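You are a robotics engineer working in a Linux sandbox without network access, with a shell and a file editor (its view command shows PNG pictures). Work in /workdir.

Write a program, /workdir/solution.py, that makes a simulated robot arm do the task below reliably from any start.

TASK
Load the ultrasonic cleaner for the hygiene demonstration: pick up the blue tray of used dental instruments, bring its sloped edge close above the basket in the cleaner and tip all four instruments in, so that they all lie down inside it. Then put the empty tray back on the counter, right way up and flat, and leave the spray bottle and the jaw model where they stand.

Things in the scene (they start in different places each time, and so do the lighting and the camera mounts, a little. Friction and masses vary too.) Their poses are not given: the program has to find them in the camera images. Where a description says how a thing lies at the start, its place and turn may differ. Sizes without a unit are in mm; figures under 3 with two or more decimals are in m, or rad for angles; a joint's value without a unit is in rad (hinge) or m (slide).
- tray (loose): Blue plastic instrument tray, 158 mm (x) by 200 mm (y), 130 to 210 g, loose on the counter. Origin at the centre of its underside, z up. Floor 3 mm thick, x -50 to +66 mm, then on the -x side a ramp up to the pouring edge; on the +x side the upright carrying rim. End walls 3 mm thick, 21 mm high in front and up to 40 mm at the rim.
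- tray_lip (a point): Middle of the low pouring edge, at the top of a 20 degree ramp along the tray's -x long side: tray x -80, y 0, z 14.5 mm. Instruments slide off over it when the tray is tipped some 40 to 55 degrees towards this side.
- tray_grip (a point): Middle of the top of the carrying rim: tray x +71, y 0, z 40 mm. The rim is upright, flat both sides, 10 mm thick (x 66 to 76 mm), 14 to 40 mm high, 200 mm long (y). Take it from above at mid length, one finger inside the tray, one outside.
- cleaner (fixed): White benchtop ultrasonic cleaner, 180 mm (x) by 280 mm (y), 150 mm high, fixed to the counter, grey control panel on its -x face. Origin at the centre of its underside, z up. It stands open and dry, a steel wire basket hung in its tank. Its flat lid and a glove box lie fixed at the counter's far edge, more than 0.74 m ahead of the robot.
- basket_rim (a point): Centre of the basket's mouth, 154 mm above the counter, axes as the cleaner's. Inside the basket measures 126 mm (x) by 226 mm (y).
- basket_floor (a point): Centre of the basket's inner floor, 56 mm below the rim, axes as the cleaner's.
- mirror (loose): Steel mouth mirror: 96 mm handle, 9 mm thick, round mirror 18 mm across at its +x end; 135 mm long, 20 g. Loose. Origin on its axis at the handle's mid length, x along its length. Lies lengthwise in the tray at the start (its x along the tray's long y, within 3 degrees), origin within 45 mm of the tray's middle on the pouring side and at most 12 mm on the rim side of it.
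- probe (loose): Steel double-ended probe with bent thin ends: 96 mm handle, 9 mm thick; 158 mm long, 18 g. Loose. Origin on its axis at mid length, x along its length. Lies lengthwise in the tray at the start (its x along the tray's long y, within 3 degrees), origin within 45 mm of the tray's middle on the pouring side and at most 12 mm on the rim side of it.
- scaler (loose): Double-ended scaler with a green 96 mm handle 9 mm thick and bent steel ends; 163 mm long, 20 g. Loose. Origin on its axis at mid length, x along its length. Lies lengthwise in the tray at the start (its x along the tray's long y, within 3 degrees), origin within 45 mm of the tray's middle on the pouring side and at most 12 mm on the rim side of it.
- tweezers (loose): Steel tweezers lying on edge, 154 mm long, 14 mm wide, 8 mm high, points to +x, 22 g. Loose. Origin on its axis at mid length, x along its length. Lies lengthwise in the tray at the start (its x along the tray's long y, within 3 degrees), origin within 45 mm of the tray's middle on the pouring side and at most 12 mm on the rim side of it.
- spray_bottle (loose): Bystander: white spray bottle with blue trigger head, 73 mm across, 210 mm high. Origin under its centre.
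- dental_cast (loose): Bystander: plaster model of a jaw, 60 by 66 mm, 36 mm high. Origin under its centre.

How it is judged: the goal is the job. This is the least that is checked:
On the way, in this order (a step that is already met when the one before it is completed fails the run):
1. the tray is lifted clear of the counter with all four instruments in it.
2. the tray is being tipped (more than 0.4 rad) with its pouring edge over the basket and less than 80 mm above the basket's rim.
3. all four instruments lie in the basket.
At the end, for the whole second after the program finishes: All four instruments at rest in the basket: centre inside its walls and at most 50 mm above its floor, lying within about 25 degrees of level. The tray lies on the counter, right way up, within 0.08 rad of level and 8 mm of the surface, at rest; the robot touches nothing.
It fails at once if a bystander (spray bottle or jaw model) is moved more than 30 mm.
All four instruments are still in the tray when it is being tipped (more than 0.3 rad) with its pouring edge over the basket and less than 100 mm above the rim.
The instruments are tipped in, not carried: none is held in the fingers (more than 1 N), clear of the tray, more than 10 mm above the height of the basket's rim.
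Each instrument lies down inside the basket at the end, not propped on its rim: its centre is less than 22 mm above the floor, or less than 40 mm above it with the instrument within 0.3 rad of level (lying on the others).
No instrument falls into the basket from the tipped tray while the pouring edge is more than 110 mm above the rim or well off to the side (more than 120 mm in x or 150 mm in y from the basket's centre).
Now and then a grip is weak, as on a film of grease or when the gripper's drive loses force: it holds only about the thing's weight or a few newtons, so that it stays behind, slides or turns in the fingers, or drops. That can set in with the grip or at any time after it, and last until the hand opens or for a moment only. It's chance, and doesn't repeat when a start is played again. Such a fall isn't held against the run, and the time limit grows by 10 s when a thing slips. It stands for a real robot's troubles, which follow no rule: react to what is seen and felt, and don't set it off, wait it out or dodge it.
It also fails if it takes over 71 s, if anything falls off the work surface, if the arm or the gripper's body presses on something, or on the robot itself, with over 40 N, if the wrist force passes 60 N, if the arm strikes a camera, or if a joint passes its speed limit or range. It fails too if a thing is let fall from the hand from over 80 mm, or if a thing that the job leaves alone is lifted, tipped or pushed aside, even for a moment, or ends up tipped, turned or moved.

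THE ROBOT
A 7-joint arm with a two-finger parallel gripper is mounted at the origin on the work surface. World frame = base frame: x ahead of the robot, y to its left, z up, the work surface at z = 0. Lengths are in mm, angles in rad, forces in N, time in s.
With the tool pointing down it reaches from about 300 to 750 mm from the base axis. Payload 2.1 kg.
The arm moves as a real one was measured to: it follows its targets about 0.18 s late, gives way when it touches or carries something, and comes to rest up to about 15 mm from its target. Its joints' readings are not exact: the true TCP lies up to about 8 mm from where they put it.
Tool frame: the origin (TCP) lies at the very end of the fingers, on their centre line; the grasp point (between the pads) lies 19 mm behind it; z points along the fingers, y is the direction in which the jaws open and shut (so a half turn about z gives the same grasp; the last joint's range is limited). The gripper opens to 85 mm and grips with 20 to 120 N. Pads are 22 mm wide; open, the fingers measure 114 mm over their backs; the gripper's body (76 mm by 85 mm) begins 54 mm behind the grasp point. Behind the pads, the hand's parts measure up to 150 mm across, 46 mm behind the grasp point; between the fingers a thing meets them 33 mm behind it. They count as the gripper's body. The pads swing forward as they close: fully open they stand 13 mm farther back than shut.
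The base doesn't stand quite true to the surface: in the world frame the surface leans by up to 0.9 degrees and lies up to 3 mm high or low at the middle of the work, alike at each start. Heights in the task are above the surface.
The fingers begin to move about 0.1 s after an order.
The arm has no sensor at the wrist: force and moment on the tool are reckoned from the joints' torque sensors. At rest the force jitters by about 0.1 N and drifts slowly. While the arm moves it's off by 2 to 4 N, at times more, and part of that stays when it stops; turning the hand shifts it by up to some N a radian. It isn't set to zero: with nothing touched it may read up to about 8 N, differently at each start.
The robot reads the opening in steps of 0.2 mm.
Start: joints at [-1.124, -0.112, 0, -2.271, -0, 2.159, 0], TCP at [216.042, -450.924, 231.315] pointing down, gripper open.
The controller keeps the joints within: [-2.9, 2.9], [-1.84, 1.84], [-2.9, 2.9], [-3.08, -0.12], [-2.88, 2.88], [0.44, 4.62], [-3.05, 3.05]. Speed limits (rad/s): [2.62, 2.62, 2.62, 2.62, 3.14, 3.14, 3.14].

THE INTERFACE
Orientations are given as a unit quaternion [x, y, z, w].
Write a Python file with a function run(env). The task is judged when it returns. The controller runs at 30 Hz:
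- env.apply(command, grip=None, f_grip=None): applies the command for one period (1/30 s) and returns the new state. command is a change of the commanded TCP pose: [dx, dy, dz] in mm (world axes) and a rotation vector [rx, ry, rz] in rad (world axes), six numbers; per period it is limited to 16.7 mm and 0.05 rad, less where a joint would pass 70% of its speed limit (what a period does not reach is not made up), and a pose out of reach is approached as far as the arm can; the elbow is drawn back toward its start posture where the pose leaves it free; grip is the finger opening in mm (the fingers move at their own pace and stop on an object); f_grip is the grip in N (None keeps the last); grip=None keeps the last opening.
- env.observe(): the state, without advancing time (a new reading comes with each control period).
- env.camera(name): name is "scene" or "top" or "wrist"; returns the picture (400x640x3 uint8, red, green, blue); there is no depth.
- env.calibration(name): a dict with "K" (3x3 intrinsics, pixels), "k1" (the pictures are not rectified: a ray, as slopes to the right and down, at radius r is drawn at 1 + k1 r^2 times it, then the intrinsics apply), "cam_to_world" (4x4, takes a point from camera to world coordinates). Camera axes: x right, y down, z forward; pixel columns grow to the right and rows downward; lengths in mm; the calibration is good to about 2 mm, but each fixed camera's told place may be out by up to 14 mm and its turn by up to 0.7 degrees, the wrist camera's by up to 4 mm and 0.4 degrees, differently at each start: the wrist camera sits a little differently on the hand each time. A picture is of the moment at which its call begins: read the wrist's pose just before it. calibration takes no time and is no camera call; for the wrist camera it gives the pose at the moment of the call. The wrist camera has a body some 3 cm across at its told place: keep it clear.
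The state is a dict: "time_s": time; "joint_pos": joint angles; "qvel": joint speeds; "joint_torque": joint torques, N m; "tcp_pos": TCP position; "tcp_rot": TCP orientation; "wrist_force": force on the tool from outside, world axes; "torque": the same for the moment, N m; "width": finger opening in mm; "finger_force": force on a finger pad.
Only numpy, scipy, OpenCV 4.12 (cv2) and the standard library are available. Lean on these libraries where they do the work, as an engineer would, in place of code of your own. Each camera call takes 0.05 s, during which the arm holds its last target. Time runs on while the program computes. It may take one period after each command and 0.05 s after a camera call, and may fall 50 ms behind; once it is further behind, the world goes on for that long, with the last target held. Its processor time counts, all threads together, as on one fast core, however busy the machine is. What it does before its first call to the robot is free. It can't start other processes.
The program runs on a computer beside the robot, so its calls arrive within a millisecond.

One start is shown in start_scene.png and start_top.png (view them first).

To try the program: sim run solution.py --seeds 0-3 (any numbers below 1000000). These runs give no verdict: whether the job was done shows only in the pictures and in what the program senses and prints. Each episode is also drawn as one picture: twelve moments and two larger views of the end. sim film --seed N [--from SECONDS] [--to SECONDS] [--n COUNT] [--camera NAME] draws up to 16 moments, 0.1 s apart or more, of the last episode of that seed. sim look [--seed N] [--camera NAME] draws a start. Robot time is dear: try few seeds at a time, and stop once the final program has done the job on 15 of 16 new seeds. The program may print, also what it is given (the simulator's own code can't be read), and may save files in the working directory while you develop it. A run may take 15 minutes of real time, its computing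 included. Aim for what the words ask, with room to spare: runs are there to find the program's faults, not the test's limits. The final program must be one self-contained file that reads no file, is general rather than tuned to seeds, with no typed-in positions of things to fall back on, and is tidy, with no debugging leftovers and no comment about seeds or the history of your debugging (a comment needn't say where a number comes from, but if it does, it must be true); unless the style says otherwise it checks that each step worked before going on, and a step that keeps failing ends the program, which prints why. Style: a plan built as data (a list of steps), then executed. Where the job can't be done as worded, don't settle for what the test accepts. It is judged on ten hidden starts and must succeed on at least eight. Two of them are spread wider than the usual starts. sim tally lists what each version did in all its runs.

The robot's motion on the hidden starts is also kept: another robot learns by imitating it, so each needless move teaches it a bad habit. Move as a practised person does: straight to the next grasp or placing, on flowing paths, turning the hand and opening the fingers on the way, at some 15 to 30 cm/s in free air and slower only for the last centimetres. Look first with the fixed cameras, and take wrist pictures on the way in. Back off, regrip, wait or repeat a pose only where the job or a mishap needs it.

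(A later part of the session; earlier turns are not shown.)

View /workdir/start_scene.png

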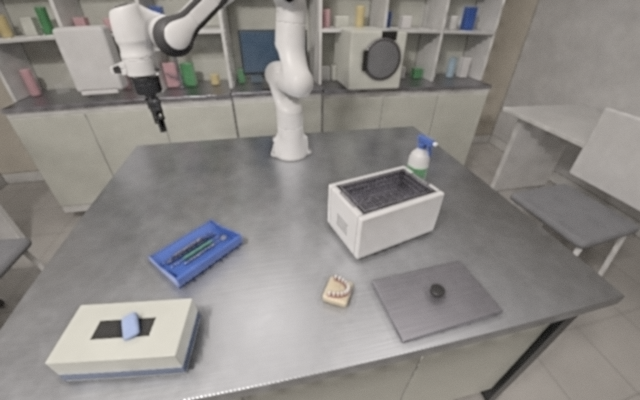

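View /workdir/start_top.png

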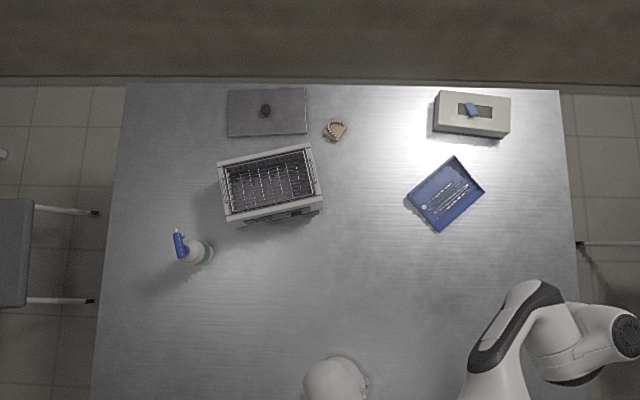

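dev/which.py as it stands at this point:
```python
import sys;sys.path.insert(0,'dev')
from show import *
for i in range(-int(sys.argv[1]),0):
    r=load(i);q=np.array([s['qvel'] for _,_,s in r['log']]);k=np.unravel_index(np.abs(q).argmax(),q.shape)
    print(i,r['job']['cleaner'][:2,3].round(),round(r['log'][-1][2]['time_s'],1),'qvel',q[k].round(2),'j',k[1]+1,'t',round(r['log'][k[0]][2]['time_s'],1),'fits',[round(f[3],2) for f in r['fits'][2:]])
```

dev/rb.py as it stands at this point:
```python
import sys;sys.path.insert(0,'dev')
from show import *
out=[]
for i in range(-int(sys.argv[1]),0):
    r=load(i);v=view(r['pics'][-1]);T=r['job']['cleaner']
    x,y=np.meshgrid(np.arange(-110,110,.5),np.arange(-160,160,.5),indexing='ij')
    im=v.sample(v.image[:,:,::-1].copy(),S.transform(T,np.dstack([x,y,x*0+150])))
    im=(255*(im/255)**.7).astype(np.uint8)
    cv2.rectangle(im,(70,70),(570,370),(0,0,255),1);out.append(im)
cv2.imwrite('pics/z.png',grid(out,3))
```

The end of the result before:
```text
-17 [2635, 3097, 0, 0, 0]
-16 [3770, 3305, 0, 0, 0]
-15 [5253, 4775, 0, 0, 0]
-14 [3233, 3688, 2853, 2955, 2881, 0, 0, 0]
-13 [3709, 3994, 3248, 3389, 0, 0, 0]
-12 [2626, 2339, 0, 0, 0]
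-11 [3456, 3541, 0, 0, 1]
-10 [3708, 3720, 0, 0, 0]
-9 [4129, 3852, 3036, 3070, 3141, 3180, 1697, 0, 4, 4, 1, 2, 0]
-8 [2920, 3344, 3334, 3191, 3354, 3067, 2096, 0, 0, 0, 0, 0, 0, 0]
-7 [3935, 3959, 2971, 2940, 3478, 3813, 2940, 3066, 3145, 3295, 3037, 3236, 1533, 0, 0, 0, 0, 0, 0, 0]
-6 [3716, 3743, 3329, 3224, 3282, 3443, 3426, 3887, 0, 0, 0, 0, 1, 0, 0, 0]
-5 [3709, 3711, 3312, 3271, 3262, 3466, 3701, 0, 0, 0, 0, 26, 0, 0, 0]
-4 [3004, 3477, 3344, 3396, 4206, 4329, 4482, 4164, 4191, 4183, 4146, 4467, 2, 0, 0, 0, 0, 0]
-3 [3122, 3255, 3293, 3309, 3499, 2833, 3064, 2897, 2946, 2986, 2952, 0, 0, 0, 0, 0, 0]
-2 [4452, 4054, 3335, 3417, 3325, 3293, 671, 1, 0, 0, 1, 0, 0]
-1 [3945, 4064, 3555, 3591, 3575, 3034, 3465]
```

```bash
cd /workdir; cat solution.py; awk 'length>120' solution.py
```

```bash
cd /workdir; sim run dev/h.py --seeds 100-107 | grep -v drawn | cut -c1-170; python3 dev/which.py 8; python3 dev/rb.py 8
```

View /workdir/pics/z.png

```text
"""Tip a tray of dental instruments into the basket of an ultrasonic cleaner and put the tray back.

The job is the list PLAN at the end of the file. Units are mm, rad, N and s.
A frame is a 4x4 matrix. A hand pose is the vector (x, y, z, yaw, roll, pitch): the TCP, the heading
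of the tool's x axis (along the tray's rim) and the turns away from pointing straight down.
"""
from collections import Counter, deque, namedtuple

import cv2
import numpy as np
from scipy import ndimage, optimize
from scipy.spatial.transform import Rotation

cv2.setNumThreads(1)

# ---------------------------------------------------------------- the things


def prism(profile, y0, y1):
    return np.array([(x, y, z) for x, z in profile for y in (y0, y1)], float)


END_WALL = [(-82, 0), (-82, 21), (70, 21), (70, 0)]
TRAY_PARTS = [                                        # convex pieces of the tray
    prism([(-81, 14.5), (-80, 11.5), (-50, 0), (70, 0), (76, 14)], -100, 100),
    prism([(-10, 21), (66, 40), (76, 40), (76, 14)], -100, 100),
    prism(END_WALL, -100, -97),
    prism(END_WALL, 97, 100),
]
TRAY_CORNERS = np.vstack(TRAY_PARTS)
TRAY_LIP = np.array([-80, 0, 14.5])
TRAY_GRIP = np.array([71, 0, 13.0])                   # the TCP, with the pads covering the rim
BLUE = 0.06                                           # least blueness of blue plastic in a picture
CLEANER_HALF = np.array([90, 140])
TANK_HALF = np.array([73, 122])                       # where the steel tank meets the white top
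BASKET_RIM_Z = 154
FAR_EDGE = 740                                        # beyond it lie only the lid and the glove box
BOTTLE_HEAD_Z, BOTTLE_HEIGHT, BOTTLE_HALF = 195, 210, np.array([55, 55])

# ---------------------------------------------------------------- the robot

DT = 1 / 30
LAG = 0.18
DH = [(0, 333, 0), (0, 0, -1), (0, 316, 1), (82.5, 0, 1), (-82.5, 384, -1), (0, 0, 1), (88, 0, 1)]
TOOL_LENGTH = 280.4
JOINT_LOW = np.array([-2.9, -1.84, -2.9, -3.08, -2.88, 0.44, -3.05])
JOINT_HIGH = np.array([2.9, 1.84, 2.9, -0.35, 2.88, 4.62, 3.05])    # elbow kept short of straight
JOINT_SPEED = 1.3
ELBOW_RETURN = 0.7                                    # 1/s, the controller's pull on the elbow
SIDEWAYS_EXCESS = 0.01                                # the arm reads spans in y longer than the top camera does
HAND_POINTS = np.array(                               # tool frame: fingertips, knuckles, camera
    [(0, y, 0) for y in (-35, 35)] + [(x, y, -65) for x in (-15, 15) for y in (-68, 68)]
    + [(x, 0, -73) for x in (-42, 42)] + [(-100, y, -125) for y in (-10, 26)], float)
FINGERS_IN_PICTURE = np.array(                        # pixels of the wrist camera, opening up to OPENING
    [(255, 238), (425, 238), (435, 290), (490, 295), (635, 400), (30, 400), (195, 295), (245, 290)], np.int32)

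# ---------------------------------------------------------------- the way the job is done

FAST, CARRY, NEAR, TOUCH = 280, 230, 110, 45          # mm/s
TURN_RATE, TIP_RATE, RIGHTING_RATE = 1.0, 0.42, 0.8   # rad/s
OPENING, GRIP_FORCE = 42, 70
SIDE_MARGIN, TOP_MARGIN = 40, 30                      # kept from obstacles on the way
# Stages of the pour: tilt (degrees), lip drawn back from the basket's centre, lip above the basket's rim.
ARRIVAL = (7, 10, 42)
TIPPING = [(20, 24, 27), (32, 29, 19), (44, 29, 19)]
EMPTYING = [(54, 29, 19), (60, 29, 19), (67, 29, 19), (74, 29, 19)]      # only as far as it takes
LEAVING = (25, 27, 44)
HOVER = 70                                            # the tray moves sideways only above this height
EMPTY_AREA = 80                                       # mm^2; an instrument covers several hundred
SLIP = 10                                             # a corner of the held tray moving this far is a slip
LOOK_PERIOD = 1.0                                     # between glances at the held tray
ATTEMPTS = 3


Obstacle = namedtuple("Obstacle", "frame half height")


class StepFailed(Exception):
    """A step did not work; the message says why."""


class GiveUp(Exception):
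    """Trying again would not help; the message says why."""


# ---------------------------------------------------------------- geometry


def wrap(angle):
    return (angle + np.pi) % (2 * np.pi) - np.pi


def frame(position, yaw=0.0, roll=0.0, pitch=0.0):
    T = np.eye(4)
    T[:3, :3] = Rotation.from_euler("xyz", [roll, pitch, yaw]).as_matrix()
    T[:3, 3] = position
    return T


def transform(T, points):
    return points @ T[:3, :3].T + T[:3, 3]


def heading(T):
    return np.arctan2(T[1, 0], T[0, 0])


def hand_frame(pose):
    return frame(pose[:3], pose[3], np.pi + pose[4], pose[5])


def hand_pose(T, near_yaw):
    roll, pitch, yaw = Rotation.from_matrix(T[:3, :3]).as_euler("xyz")
    return np.r_[T[:3, 3], near_yaw + wrap(yaw - near_yaw), wrap(roll - np.pi), pitch]


def tcp_frame(state):
    T = np.eye(4)
    T[:3, :3] = Rotation.from_quat(state["tcp_rot"]).as_matrix()
    T[:3, 3] = state["tcp_pos"]
    return T


def lean(T):
    return np.arccos(min(T[2, 2], 1.0))


def laid_flat(T, z):
    return frame([T[0, 3], T[1, 3], z], heading(T))


def raised(pose, height):
    return pose + [0, 0, height, 0, 0, 0]


def turn_between(T, goal):
    return Rotation.from_matrix(goal[:3, :3] @ T[:3, :3].T).as_rotvec()


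# ---------------------------------------------------------------- seeing


class View:
    """One picture with its calibration."""

    def __init__(self, env, name):
        calibration = env.calibration(name)
        self.image = env.camera(name)
        self.focal, self.centre = np.diag(calibration["K"])[:2], calibration["K"][:2, 2]
        self.k1, self.pose = calibration["k1"], calibration["cam_to_world"]
        colour = cv2.GaussianBlur(self.image.astype(np.float32), (0, 0), 0.7)
        some = colour[100::6, ::6].reshape(-1, 3) + 1
        tint = some / some.mean(1, keepdims=True)
        white = np.median(tint[np.ptp(tint, axis=1) < 0.25], axis=0)
        red, green, blue = (colour[..., i] / white[i] for i in range(3))
        self.blue = (blue - np.maximum(red, green)) / (blue + 20)
        self.hidden = np.zeros(self.blue.shape, np.uint8)      # where an outline means nothing
        cv2.rectangle(self.hidden, (0, 0), self.blue.shape[::-1], 1, 5)
        if name == "wrist":
            cv2.fillPoly(self.hidden, [FINGERS_IN_PICTURE], 1)

    def slopes(self, points):
        local = (points - self.pose[:3, 3]) @ self.pose[:3, :3]
        return local[..., :2] / np.maximum(local[..., 2:], 1.0)

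    def pixels(self, points):
        s = self.slopes(points)
        r2 = np.minimum((s * s).sum(-1, keepdims=True), 4.0)
        return s * (1 + self.k1 * r2) * self.focal + self.centre

    def pixel_slopes(self, pixels):
        s = drawn = (pixels - self.centre) / self.focal
        for _ in range(4):
            s = drawn / (1 + self.k1 * (s * s).sum(-1, keepdims=True))
        return s

    def on_plane(self, pixels, z):
        rays = np.c_[self.pixel_slopes(pixels), np.ones(len(pixels))] @ self.pose[:3, :3].T
        return self.pose[:3, 3] + rays * (z - self.pose[2, 3]) / rays[:, 2:]

    def sample(self, layer, points, outside=0.0):
        """Values of an image layer at a two-dimensional array of world points."""
        return cv2.remap(layer, self.pixels(points).astype(np.float32), None, cv2.INTER_LINEAR,
                         borderValue=outside)

    def blue_outlines(self):
        """Outlines of the blue patches, each traced at part of its own contrast, largest first."""
        _, labels, stats, _ = cv2.connectedComponentsWithStats((self.blue > BLUE).astype(np.uint8))
        outlines = []
        for i, (left, upper, width, height, area) in enumerate(stats[1:], 1):
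            if area > 60:
                box = np.s_[upper:upper + height, left:left + width]
                patch, blue = labels[box] == i, self.blue[box]
                patch &= blue > 0.42 * np.median(blue[patch])
                found, _ = cv2.findContours(patch.astype(np.uint8), cv2.RETR_EXTERNAL, cv2.CHAIN_APPROX_NONE)
                outlines += [c[:, 0] + (left, upper) for c in found if len(c) > 25]
        return sorted(outlines, key=cv2.contourArea, reverse=True)


def nearest_silhouette_edges(corners, points):
    """For each point, the indices of the two tray corners that end the silhouette's nearest edge."""
    best, ends, first = np.full(len(points), np.inf), np.zeros((len(points), 2), int), 0
    for part in TRAY_PARTS:
        a = first + cv2.convexHull(corners[first:first + len(part)].astype(np.float32), returnPoints=False)[:, 0]
        b = np.roll(a, -1)
        distance = outside_distance(corners[a], corners[b], points[:, None])
        edge, depth = distance.argmax(1), distance.max(1)
        closer = depth < best
        best[closer], ends[closer] = depth[closer], np.c_[a[edge], b[edge]][closer]
        first += len(part)
    return ends.T


def outside_distance(a, b, points):
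    along, to = b - a, points - a
    return (to[..., 0] * along[..., 1] - to[..., 1] * along[..., 0]) / (np.linalg.norm(along, axis=-1) + 1e-9)


def fit_tray(view, guess, spread, pivot=np.zeros(3)):
    """Fit the tray's silhouette to the blue outline near `guess`.

    `spread` is how far the guess may be out along the tray's axes and about them at `pivot`.
    Returns the tray's frame and the share of the outline that the fit explains.
    """
    predicted = cv2.convexHull(view.pixels(transform(guess, TRAY_CORNERS)).astype(np.float32))
    outlines = [o for o in view.blue_outlines()
                if cv2.intersectConvexConvex(predicted, cv2.convexHull(o).astype(np.float32))[0]
                > 0.4 * cv2.contourArea(cv2.convexHull(o))]
    if not outlines:
        return guess, 0.0
    outline = np.vstack(outlines)
    outline = outline[view.hidden[outline[:, 1], outline[:, 0]] == 0]
    if len(outline) < 60:
        return guess, 0.0
    hull = cv2.convexHull(outline)[:, 0]
    outline = outline[::1 + len(outline) // 500]
    depth = -outside_distance(hull, np.roll(hull, -1, axis=0), outline[:, None]).max(1)
    outline = outline[depth < 4 + 0.015 * np.ptp(hull, axis=0).max()]     # not round instruments at the edge
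    points = view.pixel_slopes(outline[::1 + len(outline) // 200]) * view.focal

    def pose(x):
        x = x * spread
        change = frame(0, x[5], x[3], x[4])
        change[:3, 3] = x[:3] + pivot - change[:3, :3] @ pivot
        return guess @ change

    def corners(x):
        return view.slopes(transform(pose(x), TRAY_CORNERS)) * view.focal

    x = np.zeros(6)
    for tolerance in (30, 20, 12, 8, 5, 3, 2, 1.5, 1.5):
        now = corners(x)
        a, b = nearest_silhouette_edges(now, points)
        miss = outside_distance(now[a], now[b], points)
        moved = np.array([corners(x + step) for step in 0.01 * np.eye(6)])
        J = (outside_distance(moved[:, a], moved[:, b], points) - miss).T / 0.01
        miss += 0.5                                   # the outline runs through the last pixels inside
        weight = 0.2 / (1 + (miss / tolerance) ** 2) ** 2
        x -= np.linalg.solve(J.T @ (weight[:, None] * J) + np.eye(6), J.T @ (weight * miss) + x)
    return pose(x), float(np.mean(np.exp(-0.5 * (miss / 1.2) ** 2)))


def tray_load(view, tray):
    """Area (mm^2) and mean x of the instruments on the visible part of the tray's floor.

    Only a narrow dip in the blueness counts, so that glare on the plastic does not.
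    """
    x, y = np.meshgrid(np.arange(-77, 58, 1.0), np.arange(-88, 90, 2.0), indexing="ij")
    points = transform(tray, np.dstack([x, y, 4 + 0.36 * np.maximum(-50 - x, 0)]))
    seen = view.sample(view.hidden, points, outside=1) == 0
    if not seen.any():
        return 0.0, 0.0
    blue = np.maximum(view.sample(view.blue, points), 0) * seen
    plain = max(np.percentile(blue[seen], 75), BLUE)
    blue[0] = np.maximum(blue[0], 0.6 * plain * seen[0])      # a thing on the very lip makes a dip too
    dip = cv2.morphologyEx(blue, cv2.MORPH_BLACKHAT, np.ones((29, 15)))
    load = 2 * seen * np.clip(4 * (dip / plain - 0.3), 0, 1)
    return load.sum(), (load * x).sum() / (load.sum() + 300)


def lip_side_evidence(top, tray):
    """Positive if the frame is the right way round: instruments lie beside the ramp, none beside the rim."""
    x, y = np.meshgrid(np.r_[-57:-27:2.0, 23:53:2.0], np.arange(-44, 45, 2.0), indexing="ij")
    points = transform(tray, np.dstack([x, y, np.full(x.shape, 7.0)]))
    red = np.log(top.sample(cv2.GaussianBlur(top.image[..., 0].astype(np.float32), (0, 0), 0.5), points) + 10)
    lip, rim = (np.abs(np.diff(band, 2, axis=0)).mean() for band in np.split(red, 2))
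    return (lip - rim) / (lip + rim)


def find_tray(top):
    """The lying tray's frame as the top camera has it, one and the other way round."""
    for outline in top.blue_outlines():
        centre, size, angle = cv2.minAreaRect(top.on_plane(outline, 20)[:, :2].astype(np.float32))
        if 100 < min(size) < 190 and 160 < max(size) < 240:
            yaw = np.radians(angle + 90 * (size[0] > size[1]))
            return [fit_tray(top, frame([*centre, 0], yaw + turn), [20, 20, 1, 0.002, 0.002, 0.1])[0]
                    for turn in (0, np.pi)]
    raise StepFailed("no tray is seen lying on the counter")


def find_cleaner(top):
    """The cleaner's frame as the top camera has it: a dark tank with a white border on all sides."""
    grey = np.log(cv2.cvtColor(top.image, cv2.COLOR_RGB2GRAY).astype(np.float32) + 10)
    grey = cv2.GaussianBlur(cv2.morphologyEx(grey, cv2.MORPH_OPEN, np.ones((3, 3))), (0, 0), 0.7)   # no glints
    normals = np.array([(1, 0, 0), (-1, 0, 0), (0, 1, 0), (0, -1, 0)])[:, None]
    along = np.r_[np.linspace(-0.9, -0.5, 8), np.linspace(0.5, 0.9, 8)]                            # no handles
    edge = ((normals + along[:, None] * normals[..., [1, 0, 2]]) * [*TANK_HALF, 0] + [0, 0, 150]).reshape(8, 8, 3)
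    outward = np.repeat(normals, 2, axis=0)

    cell = 5.0
    x, y = np.meshgrid(np.arange(50, 950, cell), np.arange(-700, 700, cell), indexing="ij")
    plan = top.sample(grey, np.dstack([x, y, np.full(x.shape, 150.0)]))
    plan = cv2.GaussianBlur(plan, (0, 0), 0.8)
    reach = 32                                        # cells from the centre that the border can take up
    rows, columns = np.array(plan.shape) - 2 * reach
    best, best_yaw = np.full((rows, columns), -1.0), np.zeros((rows, columns))
    for yaw in np.radians(np.arange(-90, 90, 4)):
        outer, inner = (reach + np.rint(transform(frame(0, yaw), edge + d * outward)[:, 1::3, :2] / cell).astype(int)
                        for d in (8, -8))
        score = np.min([sum(plan[i:i + rows, j:j + columns] - plan[k:k + rows, m:m + columns]
                            for (i, j), (k, m) in zip(*stretch)) for stretch in zip(outer, inner)], axis=0)
        best_yaw[score > best] = yaw
        best = np.maximum(best, score)
    x, y = x[reach:-reach, reach:-reach], y[reach:-reach, reach:-reach]
    best[x > FAR_EDGE] = -1
    best[top.sample(cv2.blur(top.blue, (25, 25)), np.dstack([x, y, np.full(x.shape, 150.0)])) > BLUE] = -1
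< truncated lines 327-519 >
... self.state = self.env.apply(np.r_[shift, turn], self.opening, GRIP_FORCE)
        self.sent[:3, 3] += shift
        self.sent[:3, :3] = Rotation.from_rotvec(turn).as_matrix() @ self.sent[:3, :3]
        self.history.append(np.r_[self.state["time_s"], smooth])
        if trim:
            due = hand_frame(self.earlier(LAG))
            error = np.r_[due[:3, 3] - self.state["tcp_pos"], turn_between(self.tcp, due)]
            self.trim = np.clip(self.trim + self.TRIM_GAIN * DT * error, -self.TRIM_LIMIT, self.TRIM_LIMIT)
        if self.watch:
            self.watch()

    def move(self, goal, speed, turn_rate=TURN_RATE, until=None):
        """Head for `goal`, slower where the joints need it. Returns True if `until` ended the leg."""
        while (remaining := leg_time(self.pose, goal, speed, turn_rate)) > 0.2 * DT:
            step = (goal - self.pose) * min(1, DT / remaining)
            joint_rate = np.abs(joint_step(self.joints, hand_frame(self.pose + step), 0) - self.joints).max() / DT
            self.pose = self.pose + step * np.clip(JOINT_SPEED / (joint_rate + 1e-6), 0.3, 1)
            self.joints = joint_step(self.joints, hand_frame(self.pose), DT)
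            self.tick()
            if until and until():
                return True
        self.pose = goal.copy()
        return False

    def follow(self, way, speed, turn_rate=TURN_RATE):
        for goal in way:
            self.move(goal, speed, turn_rate)

    def wait(self, seconds, until=None, trim=True):
        for _ in range(round(seconds / DT)):
            self.tick(trim)
            if until and until():
                return True
        return False

    def near_goal(self, distance):
        return np.linalg.norm(self.state["tcp_pos"] - self.pose[:3]) < distance

    def halt(self):
        """Give up the rest of the move and stay where the hand is."""
        self.pose, self.joints = self.earlier(LAG / 2), self.state["joint_pos"]
        self.recent.extend([self.pose] * len(self.WINDOW))

    def feeler(self, force):
        """A test for the tool being pushed up by `force` more than it is now."""
        rest = self.state["wrist_force"][2]
        return lambda: self.state["wrist_force"][2] - rest > force


# ---------------------------------------------------------------- the steps


class Job:
    """What is known about the scene, and the steps that act on it. A step raises StepFailed if it goes wrong."""

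    def __init__(self, env):
        self.env, self.arm = env, Arm(env)
        self.lookout = self.arm.pose.copy()           # here the arm is out of the top camera's way
        self.cleaner, self.bottles, self.grasp = None, [], None
        self.top_error = np.zeros(3)                  # what the wrist camera adds to the top camera's places
        self.tray = None                              # the tray's frame where it lies or last lay
        self.tray_known = False
        self.home = None                              # the tray's frame where it was first taken
        self.hold = None                              # the tray in the tool frame, while it is held
        self.hold_seen = None                         # the same according to the wrist camera
        self.grip_width = self.looked_at = None
        self.least_load = 0                           # less than this in the tray means instruments are lost
        self.loaded, self.over_basket, self.askew = True, False, False
        self.at_rim = False                           # the fingers stand round the rim, ready to grip

    @property
    def obstacles(self):
        return [cleaner_obstacle(self.cleaner)] + self.bottles

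    def over_rim(self, height=0):
        return holding_pose(self.tray @ frame([-self.grasp.inset, 0, height]), nominal_hold(self.grasp.side))

    def over_home(self, height):
        return raised(holding_pose(self.home, self.hold), height)

    def at_basket(self, stage):
        return pour_pose(self.cleaner, self.grasp, self.hold, *stage)

    def plan_grasp(self):
        self.grasp = choose_grasp(self.arm.state["joint_pos"], self.arm.pose, self.tray, self.cleaner, self.bottles)
        self.tray_known = True

    # ---- checks

    def sight_tray(self):
        """Refine the lying tray's frame with the wrist camera. Returns the load's area and mean x."""
        view = View(self.env, "wrist")
        tilt = 0.01 if self.home is None else 0.04    # untouched, the tray is sure to lie flat
        tray, fit = fit_tray(view, self.tray, [15, 15, 8, tilt, tilt, 0.05])
        if fit < 0.5:
            self.tray_known = False
            raise StepFailed("the wrist camera does not see the tray lying where it should")
        if self.home is None:
            shift = tray[:3, 3] - self.tray[:3, 3]
            self.top_error += shift
            for obstacle in self.obstacles:
                obstacle.frame[:3, 3] += shift
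        self.tray = tray if lean(tray) > 0.04 else laid_flat(tray, tray[2, 3])
        return tray_load(view, tray)

    def sight_hold(self):
        """Follow the held tray in the wrist camera. Returns how far it has slipped and the load's area."""
        self.looked_at = self.arm.state["time_s"]
        tcp, view = self.arm.tcp, View(self.env, "wrist")
        expected = tcp @ self.hold_seen
        tray, fit = fit_tray(view, expected, [2, 5, 4, 0.06, 0.02, 0.015], TRAY_GRIP)
        if fit < 0.55:
            tray, fit = fit_tray(view, tray, [2, 10, 10, 0.3, 0.1, 0.03], TRAY_GRIP)
        if fit < 0.55:                                # the picture does not tell; the fingers still feel the rim
            return 0.0, tray_load(view, expected)[0]
        slip = np.linalg.norm(transform(tray, TRAY_CORNERS) - transform(expected, TRAY_CORNERS), axis=1).max()
        if slip > SLIP:
            self.hold = self.hold @ np.linalg.inv(expected) @ tray
            self.hold_seen = np.linalg.inv(tcp) @ tray
        return slip, tray_load(view, tray)[0]

    def watch_hold(self):
        """Runs every period while the tray is held. Returns True if the grip is giving way."""
        state = self.arm.state
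        if state["width"] < self.grip_width - 4:
            tray = self.arm.tcp @ self.hold
            self.tray, self.tray_known = laid_flat(tray, self.home[2, 3]), tray[2, 3] < HOVER
            self.hold, self.over_basket, self.arm.watch = None, False, None
            raise StepFailed("the tray has slipped out of the fingers")
        weak = state["finger_force"] < 0.3 * GRIP_FORCE or state["width"] > self.grip_width + 2
        due = state["time_s"] - self.looked_at > (LOOK_PERIOD / 3 if weak else LOOK_PERIOD)
        return (due and self.sight_hold()[0] > SLIP) or weak

    def insist_on_hold(self):
        if self.watch_hold():
            raise StepFailed("the tray is slipping in the fingers")

    # ---- steps

    def survey(self):
        top = View(self.env, "top")
        self.tray = max(find_tray(top), key=lambda tray: lip_side_evidence(top, tray))
        self.cleaner, self.bottles = find_cleaner(top), find_bottles(top)
        self.cleaner[1, 3] += SIDEWAYS_EXCESS * (self.cleaner[1, 3] - self.tray[1, 3])
        self.plan_grasp()

    def find_tray_again(self):
        arm = self.arm
        arm.follow(route(arm.pose, self.lookout, HAND_POINTS, self.obstacles), FAST)
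        arm.wait(1.0, lambda: arm.near_goal(20))
        both_ways = find_tray(View(self.env, "top"))  # a falling tray does not spin far
        self.tray = frame(self.top_error) @ max(both_ways, key=lambda T: np.cos(heading(T) - heading(self.tray)))
        self.plan_grasp()

    def go_to_tray(self):
        arm = self.arm
        arm.opening = OPENING
        height = np.clip(arm.pose[2] - self.over_rim()[2], 105, 150)
        arm.follow(route(arm.pose, self.over_rim(height), HAND_POINTS, self.obstacles), FAST)

    def reach_rim(self):
        arm = self.arm
        if self.home is not None and self.grasp.gap == 0:
            raise GiveUp("the fallen tray lies where the hand has no room")
        for height in (95, 55):
            arm.move(self.over_rim(height), 1.4 * NEAR)
            load, load_x = self.sight_tray()
            if self.home is None and load_x > 5:
                self.tray = self.tray @ frame([-6, 0, 0], np.pi)
                self.plan_grasp()
                raise StepFailed("the rim is on the tray's other side")
        if self.home is None:
            self.least_load = 0.3 * load
        elif load < self.least_load:
            raise GiveUp("instruments have fallen out of the tray")
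        arm.move(self.over_rim(35), NEAR)
        blocked = arm.feeler(14)
        if arm.move(self.over_rim(), 0.8 * NEAR, until=blocked) or (
                arm.wait(1.2, lambda: blocked() or arm.near_goal(5)) and blocked()):
            raise StepFailed("the hand met something on the way down")
        self.at_rim = True

    def grip_rim(self):
        arm = self.arm
        arm.move(self.over_rim(), NEAR)               # a few mm at most, after setting down to grip afresh
        arm.opening, self.at_rim = 0, False
        arm.wait(1.0, lambda: arm.state["finger_force"] > 0.6 * GRIP_FORCE, trim=False)
        if not 6 < arm.state["width"] < 14:
            raise StepFailed(f"the fingers closed to {arm.state['width']:.1f} mm, which is not the rim")
        self.hold, self.grip_width = nominal_hold(self.grasp.side), arm.state["width"]
        held = arm.tcp @ self.hold
        if self.home is None:
            self.home = laid_flat(held, held[2, 3])
        seen, fit = fit_tray(View(self.env, "wrist"), held, [2, 5, 4, 0.02, 0.02, 0.015], TRAY_GRIP)
        self.hold_seen = self.hold @ np.linalg.inv(held) @ seen if fit > 0.55 else self.hold
        self.looked_at, self.askew = arm.state["time_s"], False
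        arm.watch = self.insist_on_hold

    def lift(self):
        arm = self.arm
        arm.move(raised(arm.pose, 20), NEAR)
        arm.move(raised(arm.pose, HOVER - 20), CARRY)

    def carry(self):
        arm = self.arm
        level = self.at_basket((0, *ARRIVAL[1:]))
        way = route(arm.pose, level, hand_with_tray(self.hold), self.obstacles)
        way = [pose for pose in way if np.linalg.norm(pose[:3] - level[:3]) > 15] + [self.at_basket(ARRIVAL)]
        arm.follow(way, CARRY, 0.85 * TURN_RATE)

    def pour(self):
        arm = self.arm
        arm.watch = self.watch_hold                   # once instruments slide it is safest to go on
        self.over_basket, self.least_load = True, 0
        for stage in TIPPING:
            arm.move(self.at_basket(stage), NEAR, TIP_RATE)
        for stage in EMPTYING:
            arm.move(self.at_basket(stage), NEAR, TIP_RATE)
            if stage == EMPTYING[-1]:
                arm.wait(0.8)
            if self.sight_hold()[1] < EMPTY_AREA:
                self.loaded = False
                return
        raise StepFailed("something stays in the tipped tray")

    def bring_back(self):
        arm = self.arm
        arm.watch = self.watch_hold
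        if self.over_basket:
            arm.move(self.at_basket(LEAVING), CARRY, RIGHTING_RATE)
            self.over_basket = False
        if np.linalg.norm(arm.pose[:2] - self.over_home(0)[:2]) > 15:
            arm.follow(route(arm.pose, self.over_home(HOVER), hand_with_tray(self.hold), self.obstacles), FAST)

    def set_down(self):
        arm = self.arm
        arm.move(self.over_home(15), 1.4 * NEAR)
        touching = arm.feeler(9)

        def down():
            return arm.near_goal(30) and (touching() or arm.state["tcp_pos"][2] < self.over_home(1)[2])

        if not (arm.move(self.over_home(-5), TOUCH, until=down) or arm.wait(1.5, down)):
            raise StepFailed("the tray does not come down to the counter")
        arm.halt()
        self.tray, self.tray_known = laid_flat(arm.tcp @ self.hold, self.home[2, 3]), True
        self.at_rim = np.allclose(self.hold, nominal_hold(self.grasp.side))      # it has not slid in the fingers
        self.hold, arm.watch = None, None

    def let_go(self):
        arm = self.arm
        arm.opening = OPENING
        if not arm.wait(1.0, lambda: arm.state["width"] > OPENING - 16, trim=False):
            raise StepFailed("the fingers do not open")

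    def withdraw(self):
        arm = self.arm
        self.at_rim = False
        arm.move(raised(arm.pose, 35), 1.4 * NEAR)
        arm.move(raised(arm.pose, max(self.over_rim(105)[2] - arm.pose[2], 0)), CARRY)

    def check_tray(self):
        self.arm.wait(1.0, lambda: self.arm.near_goal(8))
        load, _ = self.sight_tray()
        self.askew = lean(self.tray) > 0.07 or self.tray[2, 3] > self.home[2, 3] + 12
        self.loaded = load > 2 * EMPTY_AREA
        if self.askew or self.loaded:
            raise StepFailed("the tray does not lie flat" if self.askew else "an instrument is still in the tray")

    def stop(self):
        self.arm.halt()


# ---------------------------------------------------------------- the plan

Step = namedtuple("Step", "name action needed", defaults=[lambda job: True])


def holding(job):
    return job.hold is not None


def to_be_taken(job):
    return job.loaded or job.askew


PUT_DOWN = [
    Step("bring the tray back", Job.bring_back, holding),
    Step("set it down", Job.set_down, holding),
    Step("let go", Job.let_go, lambda job: job.arm.opening == 0),
]
PLAN = [
    Step("look over the counter", Job.survey, lambda job: job.grasp is None),
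    Step("find the tray again", Job.find_tray_again, lambda job: not job.tray_known),
    Step("go to the tray", Job.go_to_tray, lambda job: not job.at_rim),
    Step("reach for its rim", Job.reach_rim, lambda job: to_be_taken(job) and not job.at_rim),
    Step("grip the rim", Job.grip_rim, to_be_taken),
    Step("lift the tray", Job.lift, holding),
    Step("carry it to the basket", Job.carry, lambda job: job.loaded),
    Step("tip the instruments in", Job.pour, lambda job: job.loaded),
    *PUT_DOWN,
    Step("withdraw", Job.withdraw, lambda job: job.arm.pose[2] < job.over_rim(HOVER)[2]),
    Step("check the tray", Job.check_tray),
]
RECOVERY = [                                          # after a failed step; then PLAN is taken up from the top
    Step("stop", Job.stop),
    *PUT_DOWN,
    Step("back off", Job.withdraw, lambda job: job.grasp is not None and not job.at_rim),
]


def run(env):
    job, steps, failures = Job(env), deque(PLAN), Counter()
    while steps:
        step = steps.popleft()
        try:
            if step.needed(job):
                step.action(job)
        except (StepFailed, GiveUp) as reason:
            failures[step.name] += 1
            print(f"{job.arm.state['time_s']:.1f} s, '{step.name}' failed: {reason}.")
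            if isinstance(reason, GiveUp) or failures[step.name] == ATTEMPTS:
                print("Stopping with the job unfinished.")
                return
            steps = deque(RECOVERY + PLAN)
    print("Done: the tray is empty and back on the counter.")
```

```text
seed 100: ran (19.52 s, 0.07 s of it while the program computed)
  peaks (forces smoothed over 0.04 s; joint_speed as a share of its limit): {'wrist_N': 7.57, 'joint_speed': 0.39}
  printed:
    3.7 s, 'lift the tray' failed: the tray is slipping in the fingers.
    Done: the tray is empty and back on the counter.
    t_end 14.8917 tray [ 577.07 -282.56    1.74] 175.0 cleaner [560.87 218.22   1.09] Grasp(side=1, pour_yaw=np.float64(-1.796598450037234), inset=0, gap=25)
seed 101: ran (18.14 s, 0.07 s of it while the program computed)
  peaks (forces smoothed over 0.04 s; joint_speed as a share of its limit): {'wrist_N': 6.08, 'joint_speed': 0.43}
  printed:
    Done: the tray is empty and back on the counter.
    t_end 14.0417 tray [502.85 252.7    3.78] -110.0 cleaner [ 504.49 -171.51    3.35] Grasp(side=1, pour_yaw=np.float64(-1.5241212978980248), inset=0, gap=25)
seed 102: ran (18.22 s, 0.06 s of it while the program computed)
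  peaks (forces smoothed over 0.04 s; joint_speed as a share of its limit): {'wrist_N': 6.42, 'joint_speed': 0.49}
  printed:
    Done: the tray is empty and back on the counter.
    t_end 13.8583 tray [ 449.29 -187.41   -1.86] 71.0 cleaner [516.99 219.8   -0.67] Grasp(side=-1, pour_yaw=np.float64(1.4753009154689152), inset=0, gap=25)
seed 103: ran (19.94 s, 0.07 s of it while the program computed)
  peaks (forces smoothed over 0.04 s; joint_speed as a share of its limit): {'wrist_N': 4.86, 'joint_speed': 0.47}
  printed:
    Done: the tray is empty and back on the counter.
    t_end 15.5417 tray [564.45 141.23   1.45] 126.0 cleaner [ 555.58 -241.39    3.19] Grasp(side=-1, pour_yaw=np.float64(-1.3874126680581307), inset=0, gap=25)
seed 104: ran (19.5 s)
  peaks (forces smoothed over 0.04 s; joint_speed as a share of its limit): {'wrist_N': 8.29, 'joint_speed': 0.47}
  printed:
    Done: the tray is empty and back on the counter.
    t_end 14.5333 tray [ 409.5  -299.57    0.56] -106.0 cleaner [555.88 221.77   1.64] Grasp(side=1, pour_yaw=np.float64(1.3885187426453656), inset=0, gap=25)
seed 105: ran (20.91 s, 0.07 s of it while the program computed)
  peaks (forces smoothed over 0.04 s; joint_speed as a share of its limit): {'wrist_N': 4.72, 'joint_speed': 0.47}
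  printed:
    Done: the tray is empty and back on the counter.
    t_end 16.2083 tray [ 435.48 -300.95    3.71] 15.0 cleaner [549.16 240.23   1.68] Grasp(side=1, pour_yaw=np.float64(1.560312872081685), inset=0, gap=25)
seed 106: ran (19.62 s, 0.07 s of it while the program computed)
  peaks (forces smoothed over 0.04 s; joint_speed as a share of its limit): {'wrist_N': 8.59, 'joint_speed': 0.55}
  printed:
    Done: the tray is empty and back on the counter.
    t_end 15.125 tray [523.43 274.24   0.16] -81.0 cleaner [ 557.77 -242.1     0.5 ] Grasp(side=1, pour_yaw=np.float64(-1.595287057736026), inset=0, gap=25)
seed 107: ran (19.48 s, 0.08 s of it while the program computed)
  peaks (forces smoothed over 0.04 s; joint_speed as a share of its limit): {'wrist_N': 3.64, 'joint_speed': 0.48}
  printed:
    Done: the tray is empty and back on the counter.
    t_end 14.4833 tray [ 497.63 -326.72   -2.75] -118.0 cleaner [544.   212.62  -4.27] Grasp(side=1, pour_yaw=np.float64(-1.4512668514680698), inset=0, gap=25)
8 run
-8 [ 504. -172.] 16.8 qvel -1.13 j 4 t 10.2 fits [0.95, 0.95, 0.9, 0.9, 0.87, 0.88, 0.34, 0.48, 0.9, 0.88, 0.9, 0.9, 0.95]
-7 [517. 220.] 16.9 qvel 1.34 j 7 t 15.3 fits [0.92, 0.9, 0.83, 0.83, 0.87, 0.89, 0.58, 0.88, 0.88, 0.84, 0.83, 0.92]
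-6 [ 556. -241.] 18.6 qvel -1.48 j 5 t 10.9 fits [0.91, 0.9, 0.88, 0.86, 0.78, 0.86, 0.87, 0.89, 0.89, 0.88, 0.87, 0.87, 0.88, 0.9]
-5 [561. 218.] 18.2 qvel 1.06 j 7 t 0.9 fits [0.94, 0.94, 0.92, 0.92, 0.96, 0.92, 0.87, 0.95, 0.69, 0.78, 0.77, 0.81, 0.81, 0.83, 0.93]
-4 [556. 222.] 18.1 qvel 1.48 j 5 t 9.6 fits [0.92, 0.95, 0.88, 0.91, 0.9, 0.9, 0.88, 0.32, 0.5, 0.93, 0.93, 0.91, 0.89, 0.9, 0.95]
-3 [ 558. -242.] 18.3 qvel -1.44 j 4 t 11.5 fits [0.91, 0.9, 0.73, 0.89, 0.9, 0.86, 0.61, 0.85, 0.84, 0.84, 0.71, 0.7, 0.93]
-2 [544. 213.] 18.1 qvel -1.24 j 4 t 9.8 fits [0.94, 0.95, 0.87, 0.88, 0.88, 0.86, 0.91, 0.6, 0.92, 0.92, 0.84, 0.91, 0.91, 0.97]
-1 [549. 240.] 19.6 qvel 1.47 j 5 t 11.3 fits [0.93, 0.91, 0.81, 0.8, 0.82, 0.82, 0.86, 0.8, 0.92, 0.93, 0.94, 0.92, 0.9, 0.94]
```

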